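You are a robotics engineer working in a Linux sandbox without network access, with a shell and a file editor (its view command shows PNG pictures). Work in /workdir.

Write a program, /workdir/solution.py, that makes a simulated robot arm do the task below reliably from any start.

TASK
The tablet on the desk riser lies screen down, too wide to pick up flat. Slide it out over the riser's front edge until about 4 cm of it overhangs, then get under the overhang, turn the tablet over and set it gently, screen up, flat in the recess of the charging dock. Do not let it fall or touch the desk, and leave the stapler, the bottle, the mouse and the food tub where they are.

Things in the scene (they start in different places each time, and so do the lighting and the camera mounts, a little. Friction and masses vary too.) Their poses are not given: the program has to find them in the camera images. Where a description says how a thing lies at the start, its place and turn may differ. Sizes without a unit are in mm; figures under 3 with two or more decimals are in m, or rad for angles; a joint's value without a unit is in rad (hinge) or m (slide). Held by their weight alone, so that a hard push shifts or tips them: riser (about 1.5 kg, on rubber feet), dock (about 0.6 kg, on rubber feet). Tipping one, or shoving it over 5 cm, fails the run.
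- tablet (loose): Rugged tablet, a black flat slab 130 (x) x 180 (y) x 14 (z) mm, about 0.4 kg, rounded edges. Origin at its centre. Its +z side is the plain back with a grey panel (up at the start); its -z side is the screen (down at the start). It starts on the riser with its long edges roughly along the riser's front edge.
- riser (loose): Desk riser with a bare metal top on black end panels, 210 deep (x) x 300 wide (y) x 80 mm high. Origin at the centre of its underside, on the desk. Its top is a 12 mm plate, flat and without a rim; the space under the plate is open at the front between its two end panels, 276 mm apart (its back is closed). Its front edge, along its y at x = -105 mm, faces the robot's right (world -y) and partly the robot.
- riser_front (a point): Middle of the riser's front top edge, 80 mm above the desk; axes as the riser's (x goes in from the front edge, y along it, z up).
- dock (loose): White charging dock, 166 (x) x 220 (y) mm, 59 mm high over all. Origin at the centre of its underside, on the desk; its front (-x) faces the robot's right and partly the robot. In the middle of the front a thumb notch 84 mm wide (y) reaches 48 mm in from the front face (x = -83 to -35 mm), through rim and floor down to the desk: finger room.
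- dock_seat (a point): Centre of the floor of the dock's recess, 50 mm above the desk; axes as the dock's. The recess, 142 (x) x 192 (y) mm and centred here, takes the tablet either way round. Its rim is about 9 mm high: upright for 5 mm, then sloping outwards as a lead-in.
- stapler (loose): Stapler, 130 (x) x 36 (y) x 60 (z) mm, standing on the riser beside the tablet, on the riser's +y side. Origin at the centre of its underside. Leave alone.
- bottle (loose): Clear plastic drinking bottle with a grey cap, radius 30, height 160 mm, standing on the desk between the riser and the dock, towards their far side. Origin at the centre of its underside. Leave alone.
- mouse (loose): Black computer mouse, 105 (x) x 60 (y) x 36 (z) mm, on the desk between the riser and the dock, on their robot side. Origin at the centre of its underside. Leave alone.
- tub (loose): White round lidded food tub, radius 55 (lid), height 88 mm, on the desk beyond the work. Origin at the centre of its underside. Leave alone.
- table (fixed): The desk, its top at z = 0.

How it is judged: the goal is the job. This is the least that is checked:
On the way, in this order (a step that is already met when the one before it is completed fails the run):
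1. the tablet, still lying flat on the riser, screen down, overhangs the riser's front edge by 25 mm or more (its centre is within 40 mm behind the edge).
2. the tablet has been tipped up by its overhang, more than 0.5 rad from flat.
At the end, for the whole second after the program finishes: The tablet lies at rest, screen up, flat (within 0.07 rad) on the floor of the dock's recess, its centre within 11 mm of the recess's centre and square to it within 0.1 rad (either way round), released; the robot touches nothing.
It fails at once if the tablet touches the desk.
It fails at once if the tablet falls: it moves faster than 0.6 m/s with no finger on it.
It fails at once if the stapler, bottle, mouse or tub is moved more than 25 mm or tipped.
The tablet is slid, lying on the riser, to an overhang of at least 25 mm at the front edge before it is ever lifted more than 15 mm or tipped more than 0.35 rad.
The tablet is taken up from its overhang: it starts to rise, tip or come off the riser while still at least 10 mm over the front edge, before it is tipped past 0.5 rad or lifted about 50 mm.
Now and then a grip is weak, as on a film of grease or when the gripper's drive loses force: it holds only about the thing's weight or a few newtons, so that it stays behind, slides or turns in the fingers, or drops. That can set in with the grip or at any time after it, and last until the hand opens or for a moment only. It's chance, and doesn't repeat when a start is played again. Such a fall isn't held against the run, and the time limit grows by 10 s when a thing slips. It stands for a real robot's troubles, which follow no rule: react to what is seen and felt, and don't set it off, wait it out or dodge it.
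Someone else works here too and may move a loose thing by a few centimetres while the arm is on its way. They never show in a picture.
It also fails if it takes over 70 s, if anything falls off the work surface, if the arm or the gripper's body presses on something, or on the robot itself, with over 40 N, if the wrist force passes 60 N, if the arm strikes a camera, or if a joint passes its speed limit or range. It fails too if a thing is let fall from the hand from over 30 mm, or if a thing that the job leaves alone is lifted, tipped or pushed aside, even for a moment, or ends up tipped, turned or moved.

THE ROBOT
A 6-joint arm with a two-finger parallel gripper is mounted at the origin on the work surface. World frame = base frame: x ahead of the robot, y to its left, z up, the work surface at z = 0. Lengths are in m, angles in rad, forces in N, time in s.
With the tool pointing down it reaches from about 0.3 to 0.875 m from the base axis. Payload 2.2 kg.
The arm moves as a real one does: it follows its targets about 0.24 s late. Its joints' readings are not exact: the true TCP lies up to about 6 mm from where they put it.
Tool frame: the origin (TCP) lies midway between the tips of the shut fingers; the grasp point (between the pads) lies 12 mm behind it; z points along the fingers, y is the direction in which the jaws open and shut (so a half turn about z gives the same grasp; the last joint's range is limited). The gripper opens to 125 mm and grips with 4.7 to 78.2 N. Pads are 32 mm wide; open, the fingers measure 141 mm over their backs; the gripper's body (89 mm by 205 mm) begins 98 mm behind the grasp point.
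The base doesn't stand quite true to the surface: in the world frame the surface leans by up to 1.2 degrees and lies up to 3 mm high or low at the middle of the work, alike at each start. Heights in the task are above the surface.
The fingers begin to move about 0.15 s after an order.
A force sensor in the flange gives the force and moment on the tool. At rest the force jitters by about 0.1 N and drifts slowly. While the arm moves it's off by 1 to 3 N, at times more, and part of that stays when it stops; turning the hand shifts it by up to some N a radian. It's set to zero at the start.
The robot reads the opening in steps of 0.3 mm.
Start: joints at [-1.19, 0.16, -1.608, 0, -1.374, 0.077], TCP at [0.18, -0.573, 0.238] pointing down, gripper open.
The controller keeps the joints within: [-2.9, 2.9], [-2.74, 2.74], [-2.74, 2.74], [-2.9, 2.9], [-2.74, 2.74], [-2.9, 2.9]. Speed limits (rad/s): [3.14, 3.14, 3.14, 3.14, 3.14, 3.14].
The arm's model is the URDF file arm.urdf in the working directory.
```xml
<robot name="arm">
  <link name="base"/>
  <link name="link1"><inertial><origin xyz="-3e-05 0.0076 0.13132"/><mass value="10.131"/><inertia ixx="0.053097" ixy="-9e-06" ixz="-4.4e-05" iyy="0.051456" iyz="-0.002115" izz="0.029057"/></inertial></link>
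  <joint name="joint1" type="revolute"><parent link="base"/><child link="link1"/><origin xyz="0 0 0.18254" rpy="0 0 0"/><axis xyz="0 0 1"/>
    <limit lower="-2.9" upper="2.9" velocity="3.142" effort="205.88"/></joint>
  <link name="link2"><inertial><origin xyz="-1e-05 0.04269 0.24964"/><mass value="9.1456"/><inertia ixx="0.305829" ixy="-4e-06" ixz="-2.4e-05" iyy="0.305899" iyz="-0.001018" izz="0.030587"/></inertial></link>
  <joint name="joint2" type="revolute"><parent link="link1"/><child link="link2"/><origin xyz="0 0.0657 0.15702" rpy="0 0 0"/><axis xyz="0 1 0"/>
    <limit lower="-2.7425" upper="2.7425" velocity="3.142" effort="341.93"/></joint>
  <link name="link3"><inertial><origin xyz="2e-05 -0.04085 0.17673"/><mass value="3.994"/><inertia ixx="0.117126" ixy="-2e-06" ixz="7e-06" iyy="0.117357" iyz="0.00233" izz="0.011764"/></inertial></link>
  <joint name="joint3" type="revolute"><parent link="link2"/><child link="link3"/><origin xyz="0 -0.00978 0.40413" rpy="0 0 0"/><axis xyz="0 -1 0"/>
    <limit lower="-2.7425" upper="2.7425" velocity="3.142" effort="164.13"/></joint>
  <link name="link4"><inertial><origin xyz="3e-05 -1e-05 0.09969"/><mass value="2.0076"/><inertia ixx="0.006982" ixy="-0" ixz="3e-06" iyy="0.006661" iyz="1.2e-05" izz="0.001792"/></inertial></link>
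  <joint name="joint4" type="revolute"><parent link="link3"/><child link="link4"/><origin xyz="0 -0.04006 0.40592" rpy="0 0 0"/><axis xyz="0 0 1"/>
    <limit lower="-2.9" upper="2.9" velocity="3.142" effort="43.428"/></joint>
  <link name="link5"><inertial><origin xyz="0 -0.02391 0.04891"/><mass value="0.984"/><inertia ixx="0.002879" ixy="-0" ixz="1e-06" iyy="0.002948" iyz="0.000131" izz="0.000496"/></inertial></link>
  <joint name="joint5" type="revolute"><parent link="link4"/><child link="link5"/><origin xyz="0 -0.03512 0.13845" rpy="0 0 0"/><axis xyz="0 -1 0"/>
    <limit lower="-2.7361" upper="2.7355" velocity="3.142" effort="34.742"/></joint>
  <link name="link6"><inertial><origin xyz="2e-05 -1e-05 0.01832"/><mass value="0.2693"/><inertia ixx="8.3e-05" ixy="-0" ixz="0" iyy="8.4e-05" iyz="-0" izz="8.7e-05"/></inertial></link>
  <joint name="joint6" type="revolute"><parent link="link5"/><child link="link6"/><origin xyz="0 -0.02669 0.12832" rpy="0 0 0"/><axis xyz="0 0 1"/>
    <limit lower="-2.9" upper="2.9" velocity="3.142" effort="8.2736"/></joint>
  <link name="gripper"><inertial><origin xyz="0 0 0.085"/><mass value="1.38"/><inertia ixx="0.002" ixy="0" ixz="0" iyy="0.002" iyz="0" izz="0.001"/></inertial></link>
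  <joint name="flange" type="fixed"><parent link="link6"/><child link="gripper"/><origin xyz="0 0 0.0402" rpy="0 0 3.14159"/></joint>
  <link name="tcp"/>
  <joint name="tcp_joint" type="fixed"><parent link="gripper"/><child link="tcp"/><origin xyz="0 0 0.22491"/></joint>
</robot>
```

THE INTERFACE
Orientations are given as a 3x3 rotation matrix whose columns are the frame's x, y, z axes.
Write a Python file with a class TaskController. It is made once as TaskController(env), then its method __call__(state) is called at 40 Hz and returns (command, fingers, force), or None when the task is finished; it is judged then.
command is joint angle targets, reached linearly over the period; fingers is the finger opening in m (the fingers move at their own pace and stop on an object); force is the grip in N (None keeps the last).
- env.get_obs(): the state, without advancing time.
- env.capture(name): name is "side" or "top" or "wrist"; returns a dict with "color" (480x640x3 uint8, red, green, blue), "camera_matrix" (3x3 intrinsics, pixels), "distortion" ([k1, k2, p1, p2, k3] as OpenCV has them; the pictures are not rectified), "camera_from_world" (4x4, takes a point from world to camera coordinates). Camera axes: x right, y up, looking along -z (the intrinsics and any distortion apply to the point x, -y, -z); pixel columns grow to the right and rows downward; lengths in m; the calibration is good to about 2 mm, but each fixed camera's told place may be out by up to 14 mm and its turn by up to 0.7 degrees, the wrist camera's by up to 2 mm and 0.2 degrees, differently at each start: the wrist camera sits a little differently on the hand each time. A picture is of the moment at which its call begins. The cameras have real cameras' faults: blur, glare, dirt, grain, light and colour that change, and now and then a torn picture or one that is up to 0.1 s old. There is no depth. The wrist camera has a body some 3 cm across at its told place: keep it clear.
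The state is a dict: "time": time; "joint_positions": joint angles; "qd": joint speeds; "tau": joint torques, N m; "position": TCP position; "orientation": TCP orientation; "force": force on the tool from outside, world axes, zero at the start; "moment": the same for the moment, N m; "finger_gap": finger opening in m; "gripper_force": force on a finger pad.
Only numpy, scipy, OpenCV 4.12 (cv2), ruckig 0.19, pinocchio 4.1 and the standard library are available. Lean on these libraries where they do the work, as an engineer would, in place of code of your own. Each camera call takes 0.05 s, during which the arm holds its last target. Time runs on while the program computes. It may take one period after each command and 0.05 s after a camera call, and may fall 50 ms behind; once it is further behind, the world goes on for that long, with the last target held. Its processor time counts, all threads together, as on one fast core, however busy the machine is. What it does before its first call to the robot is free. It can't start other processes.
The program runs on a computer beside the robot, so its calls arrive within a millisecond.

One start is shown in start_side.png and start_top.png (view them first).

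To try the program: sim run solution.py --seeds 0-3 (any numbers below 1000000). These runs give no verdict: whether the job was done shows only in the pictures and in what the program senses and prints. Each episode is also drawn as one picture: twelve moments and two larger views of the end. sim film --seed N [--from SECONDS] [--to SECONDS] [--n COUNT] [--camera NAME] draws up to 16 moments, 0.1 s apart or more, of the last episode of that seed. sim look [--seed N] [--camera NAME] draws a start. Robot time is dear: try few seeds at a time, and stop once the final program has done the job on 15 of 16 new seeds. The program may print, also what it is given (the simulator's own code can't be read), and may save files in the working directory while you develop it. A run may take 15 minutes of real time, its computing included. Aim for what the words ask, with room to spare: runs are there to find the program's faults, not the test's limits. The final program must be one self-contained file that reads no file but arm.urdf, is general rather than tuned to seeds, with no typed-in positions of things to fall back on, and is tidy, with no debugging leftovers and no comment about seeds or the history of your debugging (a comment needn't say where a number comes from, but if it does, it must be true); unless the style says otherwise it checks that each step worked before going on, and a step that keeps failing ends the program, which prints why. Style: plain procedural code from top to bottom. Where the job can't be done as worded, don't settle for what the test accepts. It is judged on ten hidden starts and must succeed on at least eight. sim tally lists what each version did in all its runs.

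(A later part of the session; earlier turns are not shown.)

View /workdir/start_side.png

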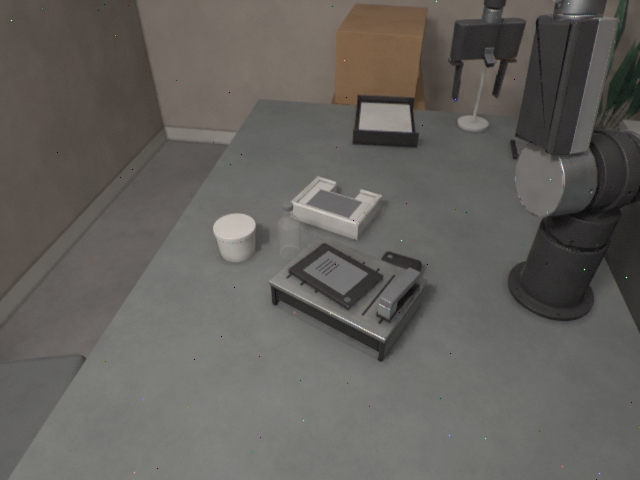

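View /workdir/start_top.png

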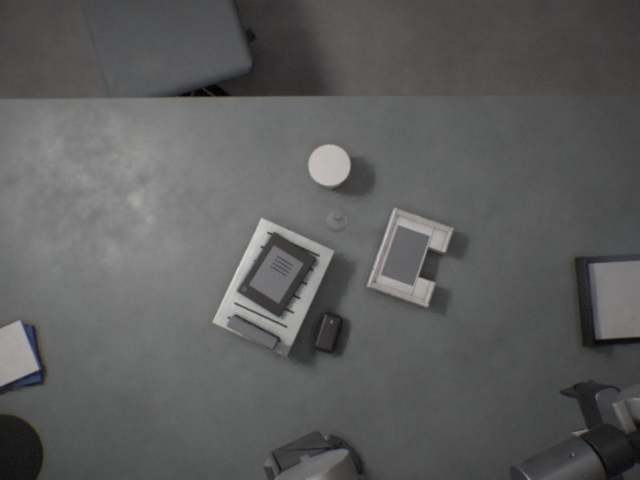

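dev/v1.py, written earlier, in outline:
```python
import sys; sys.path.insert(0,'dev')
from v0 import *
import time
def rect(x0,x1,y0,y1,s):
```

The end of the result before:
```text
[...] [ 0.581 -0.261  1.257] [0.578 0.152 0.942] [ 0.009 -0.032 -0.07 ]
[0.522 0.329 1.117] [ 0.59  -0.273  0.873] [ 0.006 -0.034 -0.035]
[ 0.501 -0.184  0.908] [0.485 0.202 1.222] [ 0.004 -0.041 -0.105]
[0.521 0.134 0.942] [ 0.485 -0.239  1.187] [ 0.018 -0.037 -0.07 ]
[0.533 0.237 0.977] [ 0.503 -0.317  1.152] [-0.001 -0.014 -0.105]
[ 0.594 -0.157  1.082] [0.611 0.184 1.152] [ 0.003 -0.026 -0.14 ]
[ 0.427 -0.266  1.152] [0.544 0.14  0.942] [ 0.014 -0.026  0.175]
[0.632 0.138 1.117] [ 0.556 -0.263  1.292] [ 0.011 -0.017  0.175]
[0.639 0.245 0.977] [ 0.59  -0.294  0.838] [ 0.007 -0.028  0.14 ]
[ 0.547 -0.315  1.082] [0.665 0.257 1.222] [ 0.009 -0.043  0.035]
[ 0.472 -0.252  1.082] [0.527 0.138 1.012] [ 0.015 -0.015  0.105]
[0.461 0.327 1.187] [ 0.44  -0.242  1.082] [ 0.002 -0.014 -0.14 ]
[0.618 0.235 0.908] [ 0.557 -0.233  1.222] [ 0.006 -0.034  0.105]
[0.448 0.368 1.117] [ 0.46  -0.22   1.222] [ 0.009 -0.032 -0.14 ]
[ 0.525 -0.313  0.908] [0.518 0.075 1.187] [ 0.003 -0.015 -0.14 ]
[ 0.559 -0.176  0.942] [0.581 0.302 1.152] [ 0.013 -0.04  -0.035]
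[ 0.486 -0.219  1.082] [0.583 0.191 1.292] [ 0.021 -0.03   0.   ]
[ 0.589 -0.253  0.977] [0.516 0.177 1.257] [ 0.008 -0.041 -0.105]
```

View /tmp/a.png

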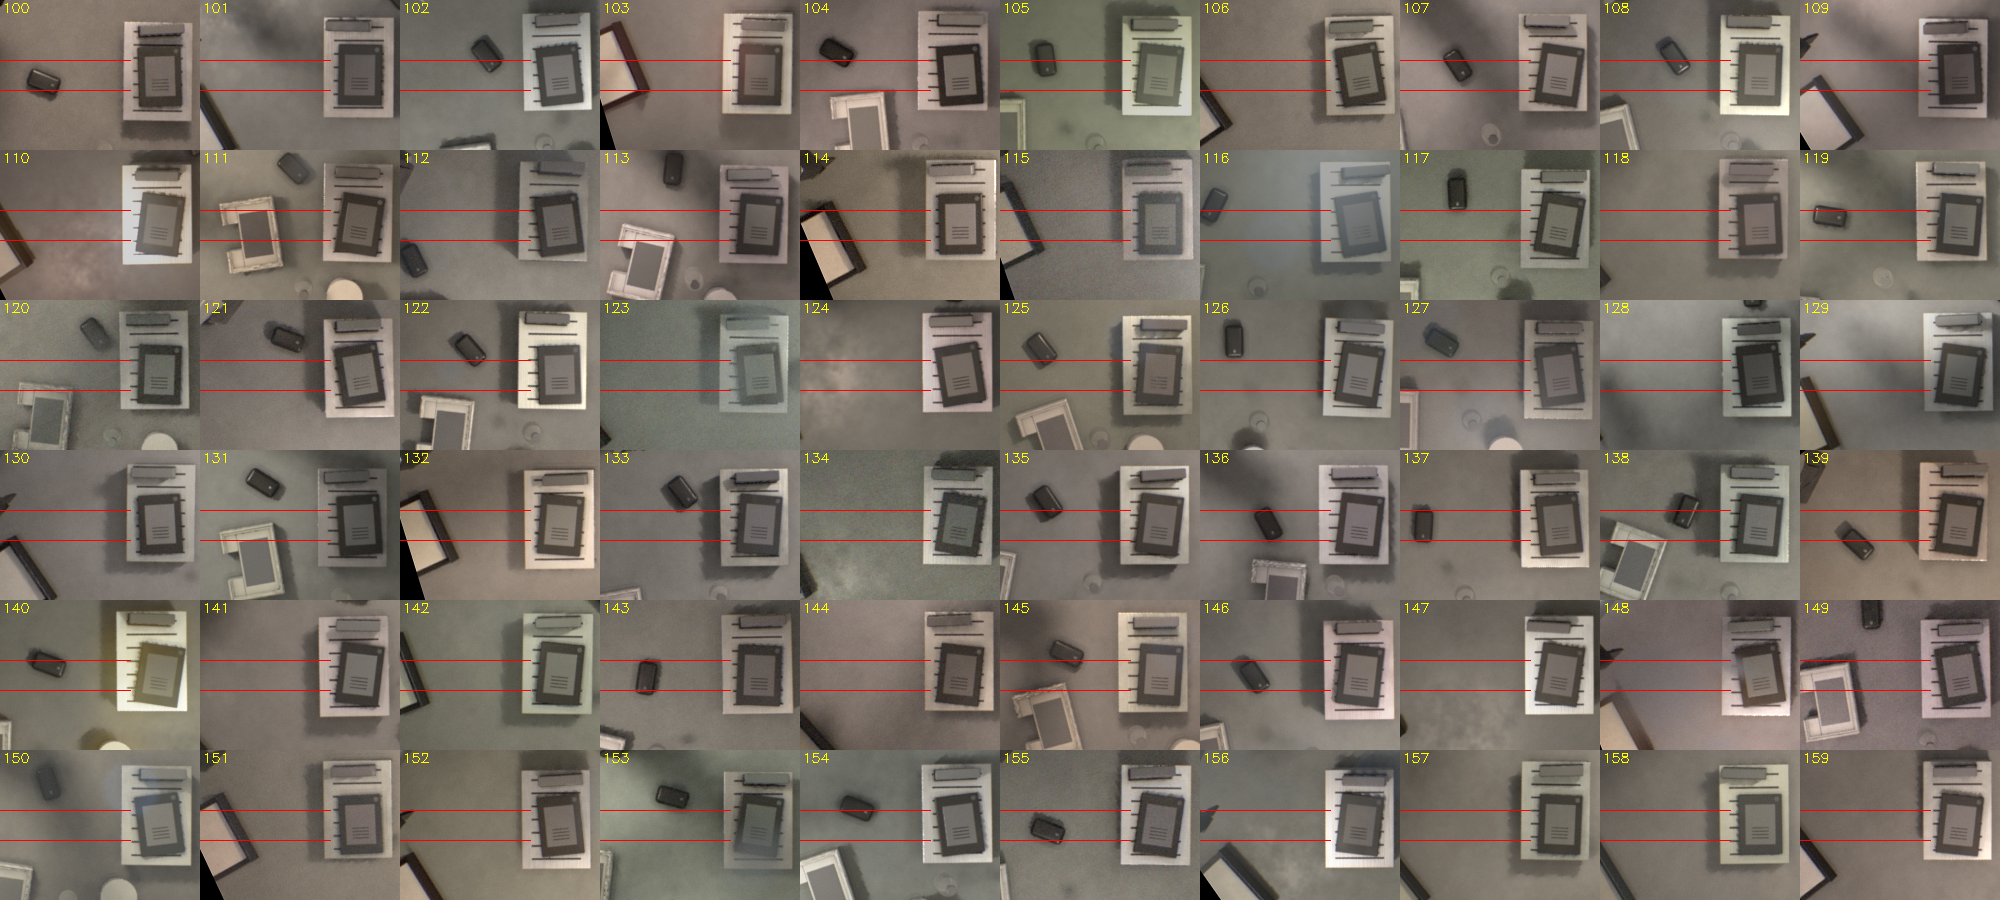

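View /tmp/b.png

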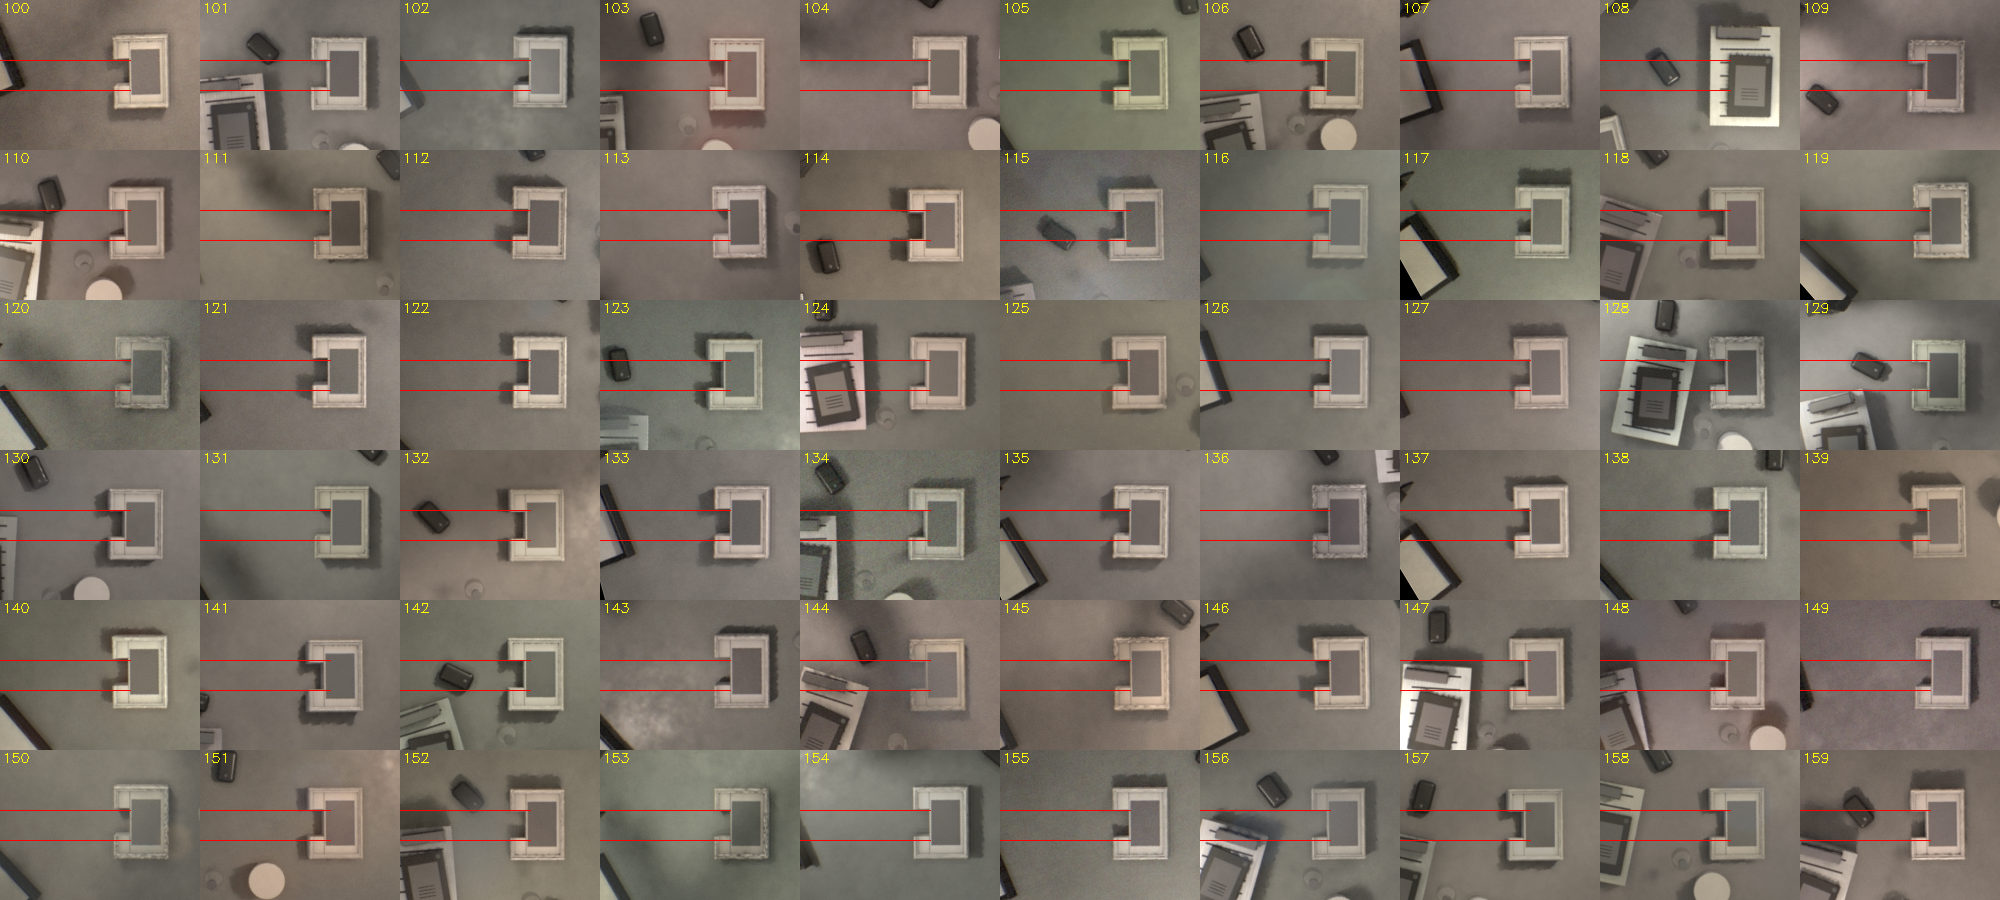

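```bash
cd /workdir; cat > dev/k0.py <<'E'
import numpy as np, pinocchio as pin
M=pin.buildModelFromUrdf('/workdir/arm.urdf');D=M.createData();F=M.getFrameId('tcp')
def fk(q):
    pin.framesForwardKinematics(M,D,q);return D.oMf[F].copy()
def ik(T,q):
    q=np.array(q,float)
    for _ in range(100):
        e=pin.log6(fk(q).actInv(T)).vector
        if np.abs(e).max()<1e-5:return q
        J=pin.computeFrameJacobian(M,D,q,F)
        d=J.T@np.linalg.solve(J@J.T+1e-6*np.eye(6),e)
        q+=d*min(1,.3/np.abs(d).max())
    return q*np.nan
def tool(p,yaw,a,s):
    h=np.array([np.cos(yaw),np.sin(yaw),0]);u=np.array([0,0,1.])
    z=h*np.cos(a)-u*np.sin(a);y=s*(h*np.sin(a)+u*np.cos(a))
    return pin.SE3(np.c_[np.cross(y,z),y,z],np.array(p,float))
if __name__=='__main__':
    np.set_printoptions(precision=2,suppress=True,linewidth=170)
    for r in np.load('dev/layouts.npy')[:60]:
        out=[]
        for (x,y,yaw),back,z in (((r[0,1],r[0,2],r[1,3]),.155,.07),(r[2,1:],.065,.045)):
            a=np.radians(45);h=np.array([np.cos(yaw),np.sin(yaw),0])
            T=tool(np.array([x,y,z])-back*h,yaw,a,1)*pin.SE3(np.eye(3),np.array([0,.0625,-.02]))
            out.append(ik(T,[np.arctan2(y,x)-.5,0,-2,-.7,-1,0]))
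        print(*out)
E
python3 dev/k0.py
```

```text
[-0.1  -0.24 -2.36  0.97 -0.81 -3.2 ] [-0.78  0.86 -1.06  0.68 -1.63  2.57]
[-0.99  0.59 -1.43  0.67 -1.57  2.49] [-0.3   0.04 -2.16  0.98 -0.95 -3.45]
[-0.52 -0.22 -2.34  0.89 -1.14 -3.51] [-0.8   0.73 -1.27  0.73 -1.5   2.61]
[-0.89  1.   -0.78  0.67 -1.79  2.6 ] [-0.17  0.17 -2.01  0.96 -0.99 -3.47]
[-0.14 -0.03 -2.17  0.99 -0.82 -3.25] [-0.64  0.37 -1.78  0.85 -1.23 -3.62]
[-0.12 -0.09 -2.23  0.97 -0.91 -3.32] [-0.91  0.44 -1.69  0.72 -1.42  2.49]
[-0.9   0.68 -1.29  0.72 -1.54 -3.68] [-0.18  0.11 -2.08  1.01 -0.85 -3.36]
[-0.18 -0.04 -2.18  0.94 -1.02 -3.43] [-0.88  0.79 -1.18  0.62 -1.67  2.44]
[-0.47 -0.33 -2.43  0.89 -1.13 -3.46] [-0.26 -0.35 -2.49  0.96 -0.96 -3.38]
[-1.04  0.61 -1.39  0.69 -1.55  2.53] [ 0.42 -0.23 -2.4   1.02 -0.51 -3.  ]
[-0.92  0.74 -1.19  0.71 -1.58  2.61] [-0.21  0.31 -1.85  0.94 -1.03 -3.46]
[-0.41  0.2  -1.93  0.87 -1.18 -3.55] [-0.77  0.51 -1.6   0.67 -1.5   2.43]
[ 0.3  -0.56 -2.58  0.79 -0.57 -2.7 ] [-0.84  0.29 -1.88  0.8  -1.29 -3.72]
[-0.35  0.13 -2.01  0.9  -1.11 -3.51] [-0.82  0.38 -1.76  0.83 -1.25 -3.64]
[-1.03  0.86 -1.02  0.64 -1.73  2.51] [ 0.11 -0.29 -2.45  1.01 -0.74 -3.21]
[-0.91  0.94 -0.88  0.67 -1.74  2.59] [-0.09 -0.13 -2.32  1.02 -0.83 -3.34]
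[ 0.01  0.05 -2.09  0.96 -0.96 -3.38] [-0.78  0.64 -1.4   0.74 -1.46  2.59]
[-0.3  -0.11 -2.25  0.94 -1.01 -3.41] [-1.    0.71 -1.29  0.7  -1.55  2.54]
[-0.81  0.65 -1.33  0.77 -1.43 -3.58] [-0.16  0.43 -1.7   0.9  -1.11 -3.48]
[-0.12 -0.08 -2.22  0.99 -0.81 -3.24] [-0.97  0.61 -1.44  0.79 -1.37 -3.62]
[-0.55  0.08 -2.07  0.84 -1.23 -3.63] [-0.94  0.54 -1.55  0.72 -1.45  2.52]
[-0.16 -0.56 -2.57  0.89 -1.04 -3.25] [-0.78  0.63 -1.4   0.78 -1.39 -3.62]
[-0.36 -0.1  -2.24  0.93 -1.03 -3.43] [-0.88  0.35 -1.8   0.81 -1.28 -3.68]
[-0.81  0.47 -1.58  0.79 -1.35 -3.61] [ 0.15  0.1  -2.09  1.05 -0.61 -3.15]
[-0.85  0.52 -1.53  0.7  -1.51 -3.77] [-0.18  0.3  -1.85  0.95 -0.99 -3.43]
[-0.2   0.04 -2.1   0.97 -0.89 -3.31] [-0.65  0.66 -1.37  0.74 -1.47  2.59]
[ 0.02  0.14 -1.99  0.95 -0.98 -3.38] [-0.84  0.84 -1.1   0.65 -1.67  2.49]
[-0.11  0.1  -2.04  0.94 -1.02 -3.43] [-0.8   0.61 -1.45  0.7  -1.49  2.51]
[-0.77  0.5  -1.55  0.78 -1.38 -3.62] [-0.24  0.42 -1.71  0.9  -1.12 -3.49]
[-1.02  0.65 -1.35  0.59 -1.68  2.37] [-0.45 -0.3  -2.46  0.91 -1.1  -3.52]
[-1.06  0.51 -1.53  0.67 -1.55  2.47] [-0.03  0.13 -2.06  1.02 -0.82 -3.33]
[-0.41  0.05 -2.1   0.94 -1.01 -3.42] [-0.84  0.48 -1.63  0.74 -1.41  2.52]
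[-0.99  0.91 -0.93  0.62 -1.79  2.48] [-0.04 -0.02 -2.22  0.97 -0.99 -3.49]
[-0.46 -0.26 -2.38  0.87 -1.18 -3.53] [-0.9   0.82 -1.13  0.63 -1.68  2.46]
[-0.88  0.48 -1.59  0.67 -1.53  2.46] [ 0.03  0.06 -2.13  1.02 -0.84 -3.36]
[-0.27 -0.03 -2.17  0.89 -1.15 -3.55] [-0.95  0.64 -1.4   0.69 -1.53  2.5 ]
[-0.34 -0.04 -2.18  0.93 -1.04 -3.44] [-0.67  0.44 -1.68  0.86 -1.2  -3.55]
[-0.04 -0.01 -2.15  0.97 -0.9  -3.33] [-0.96  0.71 -1.3   0.72 -1.51  2.58]
[-0.43  0.09 -2.06  0.84 -1.25 -3.64] [-0.92  0.41 -1.73  0.78 -1.34 -3.72]
[ 0.22 -0.76 -2.68  0.74 -0.69 -2.68] [-0.72  0.45 -1.67  0.86 -1.21 -3.56]
[-0.04 -0.05 -2.19  0.99 -0.78 -3.21] [-0.95  0.49 -1.62  0.76 -1.38 -3.72]
[-0.94  0.38 -1.71  0.76 -1.39 -3.7 ] [ 0.34 -0.02 -2.22  1.05 -0.48 -3.02]
[-0.88  0.85 -1.03  0.65 -1.72  2.52] [-0.21 -0.01 -2.21  1.01 -0.87 -3.38]
[-0.06 -0.13 -2.27  0.96 -0.92 -3.33] [-0.88  0.5  -1.6   0.8  -1.32 -3.64]
[-1.02  0.37 -1.72  0.73 -1.43 -3.75] [-0.19 -0.05 -2.25  0.95 -1.04 -3.53]
[-0.49 -0.13 -2.27  0.91 -1.09 -3.49] [-0.91  0.51 -1.6   0.66 -1.51  2.41]
[-0.26 -0.27 -2.38  0.94 -0.97 -3.34] [-0.97  0.64 -1.4   0.65 -1.58  2.43]
[-0.84  0.54 -1.5   0.73 -1.47 -3.71] [-0.17  0.19 -1.99  0.96 -0.99 -3.46]
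[-1.09  0.58 -1.45  0.59 -1.65  2.36] [-0.26 -0.09 -2.28  1.   -0.9  -3.41]
[-0.39  0.22 -1.91  0.88 -1.15 -3.52] [-0.83  0.69 -1.33  0.65 -1.6   2.45]
[-0.18  0.05 -2.09  0.97 -0.9  -3.32] [-0.9   0.52 -1.58  0.8  -1.32 -3.63]
[-1.    0.8  -1.11  0.67 -1.67  2.54] [-0.03  0.33 -1.82  0.96 -0.96 -3.39]
[-1.05  0.53 -1.51  0.64 -1.58  2.42] [-0.29 -0.07 -2.27  0.98 -0.97 -3.47]
[-0.09 -0.29 -2.4   0.93 -1.   -3.36] [-1.    0.4  -1.74  0.67 -1.47  2.39]
[-0.2  -0.05 -2.19  0.98 -0.87 -3.29] [-0.82  0.61 -1.45  0.68 -1.52  2.48]
[ 0.07 -0.38 -2.46  0.94 -0.86 -3.19] [-0.92  0.46 -1.67  0.64 -1.52  2.37]
[-1.1   0.59 -1.42  0.7  -1.54  2.53] [-0.44  0.11 -2.1   0.87 -1.18 -3.65]
[-0.91  0.44 -1.63  0.76 -1.4  -3.69] [ 0.07  0.1  -2.09  1.02 -0.82 -3.34]
[-0.99  0.5  -1.55  0.67 -1.54  2.46] [-0.17  0.22 -1.96  0.92 -1.09 -3.54]
[-0.94  0.64 -1.34  0.73 -1.51 -3.67] [-0.23  0.06 -2.14  0.92 -1.09 -3.57]
```

```bash
cd /workdir; cat > dev/probe1.py <<'E'
import sys; sys.path.insert(0,'/workdir/dev')
import numpy as np, pickle, os, cv2
from k0 import *
from v1 import search,TAB,RIS,DOCK
class TaskController:
    def __init__(s, env):
        s.env=env; s.g=s.run(); s.log=[]; s.caps=[]; s.gap=.125
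    def __call__(s, st):
        s.st=st
        c=next(s.g,None)
        if c is None:
            pickle.dump((s.log,s.caps),open(f'/workdir/dev/data/p1_{int(s.b[1][2]*1000)}.pkl','wb')); return None
        s.log.append((st,c.copy(),s.gap)); return c,s.gap,20
    def move(s,q,T=None):
        q0=s.q.copy();T=T or max(1,np.abs(q-q0).max()*1.1);n=int(T*40)
        for i in range(1,n+1):
            u=i/n;s.q=q0+(q-q0)*u**3*(10-15*u+6*u*u);yield s.q
        for i in range(24): yield s.q
        s.caps.append(({n:s.env.capture(n) for n in ('wrist','top','side')},s.st))
    def run(s):
        s.q=s.st['joint_positions'].copy()
        c=s.env.capture('top')
        s.b=b=[search(c,m,z,np.radians(np.arange(35,90,3))) for m,z in ((TAB,.094),(RIS,.08),(DOCK,.055))]
        print(b)
        def at(o,x,z): return np.array([o[1]+x*np.cos(o[3]),o[2]+x*np.sin(o[3]),z])
        def down(p,yaw):
            h=np.array([np.cos(yaw),np.sin(yaw),0]);z=np.array([0,0,-1.]);return pin.SE3(np.c_[h,np.cross(z,h),z],p)
        t=(0,b[0][1],b[0][2],b[1][3]);d=b[2]
        sd=lambda o:[np.arctan2(o[2],o[1]),0,-1.7,0,-1.4,0]
        yield from s.move(ik(down(at(t,-.13,.26),t[3]),sd(t)))
        yield from s.move(ik(down(at(t,-.1,.18),t[3]),s.q))
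        s.gap=.07
        yield from s.move(ik(down(at(t,.08,.18),t[3]),s.q))
        s.gap=.125
        yield from s.move(ik(down(at(d,-.09,.26),d[3]),sd(d)))
        yield from s.move(ik(down(at(d,-.07,.13),d[3]),s.q))
        yield from s.move(ik(down(at(d,-.09,.26),d[3]),s.q))
        s.gap=.014
        yield from s.move(ik(tool(at(d,-.01,.26),d[3],.8,-1),s.q))
        yield from s.move(ik(tool(at(d,-.01,.16),d[3],.8,-1),s.q))
E
sim run dev/probe1.py --seeds 1-2; ls dev/data pics | grep -v look
```

```text
seed 1: ran (16.38 s, 0.11 s of it while the program computed)
  peaks (forces smoothed over 0.04 s; joint_speed as a share of its limit): {'wrist_N': 2.54, 'joint_speed': 0.52}
  printed:
    [(0.795092615587958, np.float64(0.6163754691821671), np.float64(-0.20154854466885605), np.float64(1.1868238913561442)), (0.878089635512408, np.float64(0.592727922643139), np.float64(-0.19661114295056495), np.float64(1.239183768915974)), (0.7520255194769965, np.float64(0.5603710366555761), np.float64(0.23152922723689068), np.float64(1.0297442586766545))]
seed 2: ran (16.27 s, 0.12 s of it while the program computed)
  peaks (forces smoothed over 0.04 s; joint_speed as a share of its limit): {'wrist_N': 5.14, 'joint_speed': 0.53}; upsets: ['dock was moved 19 mm at 8.6 s']
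  printed:
    [(0.825219866873204, np.float64(0.6667103181682704), np.float64(0.25760359927569315), np.float64(0.8726646259971648)), (0.8887278837316176, np.float64(0.6383136668878195), np.float64(0.265766331419802), np.float64(0.8726646259971648)), (0.7883811950683594, np.float64(0.6478084263607534), np.float64(-0.22227988840033008), np.float64(0.8203047484373349))]
seed 1 drawn, picture: /workdir/pics/film_14_1.png
seed 2 drawn, picture: /workdir/pics/film_14_2.png
2 run
dev/data:
p1_-196.pkl
p1_265.pkl
start_0.pkl
start_1.pkl
start_10.pkl
start_11.pkl
start_2.pkl
start_3.pkl
start_4.pkl
start_5.pkl
start_6.pkl
start_7.pkl
start_8.pkl
start_9.pkl

pics:
film_14_1.png
film_14_2.png
```

```bash
cd /workdir; python3 -c "
import pickle,numpy as np,cv2
np.set_printoptions(precision=4,suppress=True,linewidth=170)
ims=[]
for f in ('p1_-196','p1_265'):
    log,caps=pickle.load(open(f'dev/data/{f}.pkl','rb'))
    ims+=[c['wrist']['color'] for c,s in caps]
    for c,s in caps:
        i=[l[0]['time'] for l in log].index(s['time'])
        print(s['time'],s['joint_positions']-log[i-1][1],s['force'],s['moment'],s['finger_gap'])
cv2.imwrite('/tmp/m.png',np.vstack([np.hstack([ims[i] for i in k]) for k in ((0,1,2),(3,4,7),(8,9,10),(11,12,15))])[...,::-1])
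for s,c,g in log[:130:3]: print(round(s['time'],3),c[:2],s['joint_positions'][:2],s['force'])
for s,c,g in log: 
    if .0701<s['finger_gap']<.1249: print(round(s['time'],3),g,s['finger_gap'],end=' | ')
"
```

View /tmp/m.png

View /workdir/pics/film_14_2.png

```text
2.6833 [-0.0008  0.0004 -0.0001  0.0001  0.0001  0.0003] [-3.0454  8.4437 -0.3368] [0.0702 0.0317 0.1217] 0.12506
4.4333 [-0.0002 -0.0002  0.0003 -0.0002 -0.0001 -0.    ] [-3.2195  8.518  -0.0547] [0.0837 0.0344 0.1316] 0.12506
6.1833 [-0.0014 -0.0001 -0.0001  0.0002  0.     -0.0003] [-3.2955  8.0695  0.0617] [0.0759 0.0275 0.1238] 0.069966
7.9333 [-0.0017  0.0009  0.0003 -0.0003  0.0004 -0.0007] [-1.0319  7.9147  0.3652] [0.0785 0.0224 0.1155] 0.12506
9.6833 [-0.0001 -0.0005  0.0004 -0.0001 -0.0003 -0.    ] [-1.5913  8.5262  0.7305] [0.0882 0.0182 0.1229] 0.12506
11.4333 [ 0.0001  0.0005 -0.0004  0.0004  0.0003  0.    ] [-1.7107  8.198  -0.5149] [0.0688 0.0228 0.1132] 0.12506
13.1833 [ 0.0009  0.0004  0.0009 -0.0015 -0.0009 -0.001 ] [-0.1393  0.3714  0.2445] [-0.926   0.5855 -0.0008] 0.013857999999999999
Traceback (most recent call last):
  File "<string>", line 9, in <module>
    i=[l[0]['time'] for l in log].index(s['time'])
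ValueError: 14.9333 is not in list
```

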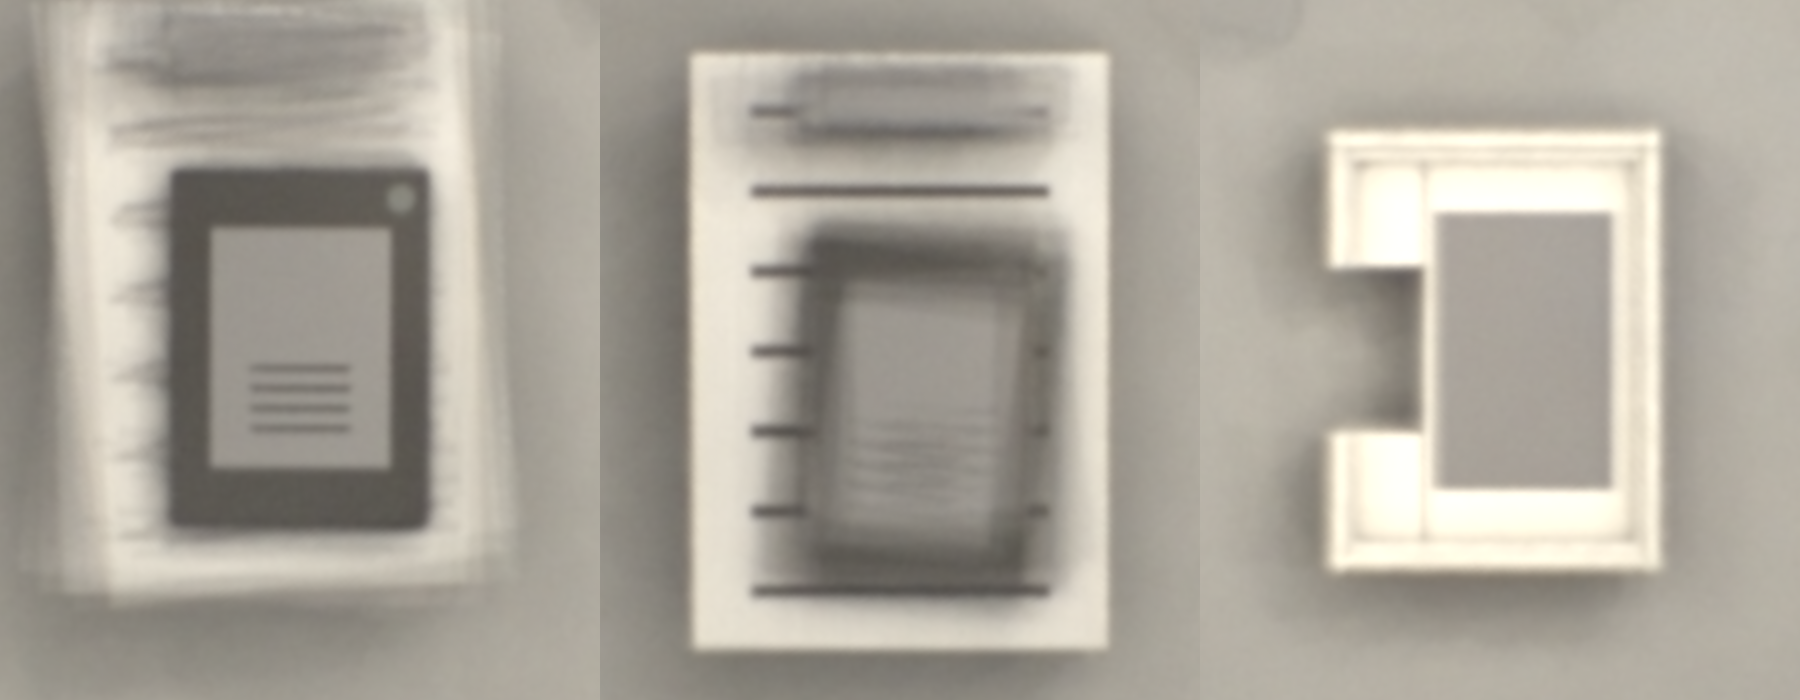

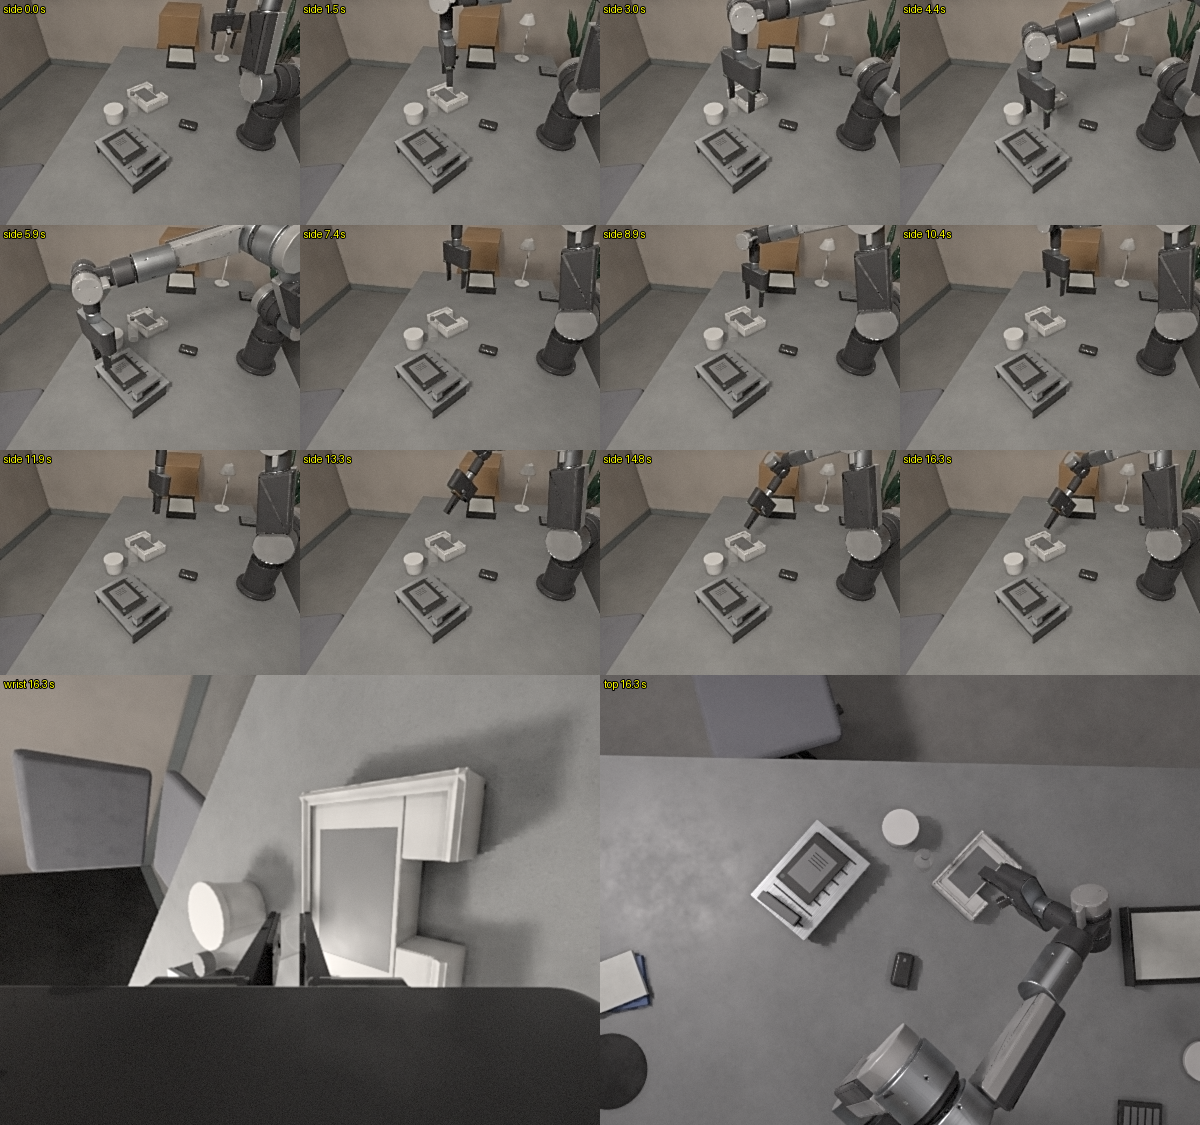

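```bash
cd /workdir; python3 -c "
import pickle,numpy as np,cv2
np.set_printoptions(precision=4,suppress=True,linewidth=170)
ims=[]
for f in ('p1_-196','p1_265'):
    log,caps=pickle.load(open(f'dev/data/{f}.pkl','rb'))
    ims+=[c['wrist']['color'] for c,s in caps]
    for c,s in caps:
        print(s['time'],s['force'],s['moment'],s['finger_gap'])
cv2.imwrite('/tmp/m.png',np.vstack([np.hstack([ims[i] for i in k]) for k in ((0,1,2),(3,4,7),(8,9,10),(11,12,15))])[...,::-1])
for s,c,g in log[:130:3]: print(round(s['time'],3),c[:2],s['joint_positions'][:2],s['force'])
for s,c,g in log: 
    if .0701<s['finger_gap']<.1249: print(round(s['time'],3),g,round(s['finger_gap'],4),end=' | ')
"
```

View /tmp/m.png

```text
2.6833 [-3.0454  8.4437 -0.3368] [0.0702 0.0317 0.1217] 0.12506
4.4333 [-3.2195  8.518  -0.0547] [0.0837 0.0344 0.1316] 0.12506
6.1833 [-3.2955  8.0695  0.0617] [0.0759 0.0275 0.1238] 0.069966
7.9333 [-1.0319  7.9147  0.3652] [0.0785 0.0224 0.1155] 0.12506
9.6833 [-1.5913  8.5262  0.7305] [0.0882 0.0182 0.1229] 0.12506
11.4333 [-1.7107  8.198  -0.5149] [0.0688 0.0228 0.1132] 0.12506
13.1833 [-0.1393  0.3714  0.2445] [-0.926   0.5855 -0.0008] 0.013857999999999999
14.9333 [0.0033 1.2262 0.7597] [-0.9276  0.5726  0.0095] 0.013857999999999999
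2.45 [-1.637   1.706  -0.0901] [0.0191 0.0027 0.0053] 0.12506
4.2 [-1.8638  1.7755  1.0565] [ 0.0047 -0.0103 -0.0038] 0.12506
5.95 [-2.1924  1.8727  0.1954] [0.0204 0.0004 0.0042] 0.069966
7.7 [-1.3153  2.2467 -0.473 ] [0.0251 0.0038 0.0067] 0.12506
9.45 [-1.9586  1.7777  0.3683] [ 0.0158 -0.0206  0.0032] 0.12506
11.2 [-1.2969  2.1228 -0.1486] [ 0.0164 -0.0017  0.0043] 0.12506
13.075 [-0.5033 -0.473   0.4245] [-0.7978  0.7787 -0.0168] 0.013857999999999999
14.825 [-0.4731 -0.171   0.7472] [-0.8     0.7837 -0.013 ] 0.013857999999999999
0.0 [-1.1901  0.1666] [-1.1902  0.1666] [0. 0. 0.]
0.25 [-1.1872  0.1665] [-1.1902  0.1665] [-0.0513 -0.4981 -0.1378]
0.325 [-1.1753  0.1665] [-1.1902  0.1668] [ 0.1065 -0.1545  0.0242]
0.4 [-1.15    0.1664] [-1.19    0.1675] [-0.6392 -0.4469 -0.0052]
0.475 [-1.1083  0.1663] [-1.1857  0.1678] [-1.1651 -0.1597 -0.207 ]
0.55 [-1.0492  0.166 ] [-1.1733  0.1677] [-2.3507 -0.5069  0.2901]
0.625 [-0.9727  0.1658] [-1.1495  0.1677] [-2.5003 -0.3987  0.534 ]
0.7 [-0.8801  0.1654] [-1.1122  0.1678] [-1.7184 -0.9464  0.1826]
0.775 [-0.7735  0.165 ] [-1.0599  0.1679] [-2.5797 -2.9008  0.58  ]
0.85 [-0.6561  0.1646] [-0.9915  0.1679] [-2.2181 -1.9202  0.1086]
0.925 [-0.5314  0.1641] [-0.9077  0.168 ] [-1.6964 -2.8509  0.6947]
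1.0 [-0.4033  0.1636] [-0.8101  0.168 ] [-0.68   -1.4555  1.0971]
1.075 [-0.2758  0.1632] [-0.701   0.1681] [ 0.1215 -3.4082  0.5806]
1.15 [-0.1531  0.1627] [-0.5835  0.1678] [ 0.8654 -2.6115  1.8793]
1.225 [-0.039   0.1623] [-0.4612  0.1673] [ 0.5251 -2.2767  0.6814]
1.3 [0.0632 0.1619] [-0.3377  0.1668] [ 2.3715 -1.7226 -0.5051]
1.375 [0.1507 0.1616] [-0.217   0.1663] [ 2.1159 -0.0112 -1.6106]
1.45 [0.2215 0.1613] [-0.1028  0.1657] [ 1.9622  3.0929 -1.8989]
1.525 [0.2747 0.1611] [0.0016 0.1651] [ 2.0868  3.9024 -2.3201]
1.6 [0.3107 0.161 ] [0.0932 0.1645] [ 0.468   5.6916 -0.3791]
1.675 [0.3312 0.1609] [0.17  0.164] [-0.3161  4.8866 -0.3872]
1.75 [0.3395 0.1609] [0.2308 0.1636] [-1.3038  3.2147 -0.5949]
1.825 [0.3407 0.1609] [0.2754 0.1634] [-0.7886  4.4162 -0.4975]
1.9 [0.3407 0.1609] [0.3052 0.1632] [-2.3152  3.8338  1.2749]
1.975 [0.3407 0.1609] [0.3226 0.1631] [-2.0601  3.5844 -0.9212]
2.05 [0.3407 0.1609] [0.3308 0.1627] [-1.5503  1.4498 -0.2168]
2.125 [0.3407 0.1609] [0.3343 0.1621] [-1.9472  1.7992 -0.0964]
2.2 [0.3407 0.1609] [0.336  0.1617] [-2.0506  1.5719  0.1445]
2.275 [0.3407 0.1609] [0.337  0.1614] [-2.0236  1.8253  0.1474]
2.35 [0.3407 0.1609] [0.3378 0.1612] [-1.9279  1.9973  0.2969]
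2.425 [0.3407 0.1609] [0.3385 0.1611] [-1.6339  1.9581  0.24  ]
2.65 [0.3408 0.1613] [0.3401 0.1609] [-1.4276  1.7572 -0.3544]
2.725 [0.3414 0.1637] [0.3403 0.1609] [-1.1854  1.6523 -0.0663]
2.8 [0.3427 0.1691] [0.3406 0.1609] [-1.402   1.7662  0.0132]
2.875 [0.3447 0.1779] [0.3409 0.161 ] [-1.5815  1.5494 -0.201 ]
2.95 [0.3474 0.1896] [0.3416 0.1627] [-2.0407  1.295   0.6702]
3.025 [0.3506 0.2033] [0.3428 0.1679] [-1.7777  1.079   0.6701]
3.1 [0.354  0.2178] [0.3446 0.1761] [-1.5269  1.9564  0.9143]
3.175 [0.3573 0.232 ] [0.3469 0.1871] [-1.4753  1.1728  1.0226]
3.25 [0.3602 0.2444] [0.3498 0.1998] [-1.958   1.5242  0.5996]
3.325 [0.3625 0.2543] [0.3528 0.2134] [-1.1896  1.596   0.5004]
3.4 [0.364  0.2608] [0.3559 0.2266] [-1.4185  2.2656  0.0836]
3.475 [0.3648 0.2641] [0.3587 0.2385] [-2.0952  1.9832  0.1506]
3.55 [0.365 0.265] [0.3609 0.2483] [-1.34    2.4019 -0.0162]
4.525 0.07 0.123 | 4.55 0.07 0.119 | 4.575 0.07 0.1139 | 4.6 0.07 0.1078 | 4.625 0.07 0.1017 | 4.65 0.07 0.095 | 4.675 0.07 0.0886 | 4.7 0.07 0.0818 | 4.725 0.07 0.0767 | 4.75 0.07 0.074 | 4.775 0.07 0.0723 | 4.8 0.07 0.0713 | 4.825 0.07 0.071 | 4.85 0.07 0.0706 | 4.875 0.07 0.0703 | 4.9 0.07 0.0703 | 6.275 0.125 0.072 | 6.3 0.125 0.076 | 6.325 0.125 0.0811 | 6.35 0.125 0.0872 | 6.375 0.125 0.0933 | 6.4 0.125 0.1 | 6.425 0.125 0.1065 | 6.45 0.125 0.1132 | 6.475 0.125 0.118 | 6.5 0.125 0.121 | 6.525 0.125 0.1227 | 6.55 0.125 0.1237 | 6.575 0.125 0.124 | 6.6 0.125 0.1244 | 6.625 0.125 0.1247 | 6.65 0.125 0.1247 | 11.525 0.014 0.123 | 11.55 0.014 0.119 | 11.575 0.014 0.1139 | 11.6 0.014 0.1078 | 11.625 0.014 0.1017 | 11.65 0.014 0.095 | 11.675 0.014 0.0886 | 11.7 0.014 0.0815 | 11.725 0.014 0.0747 |
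```

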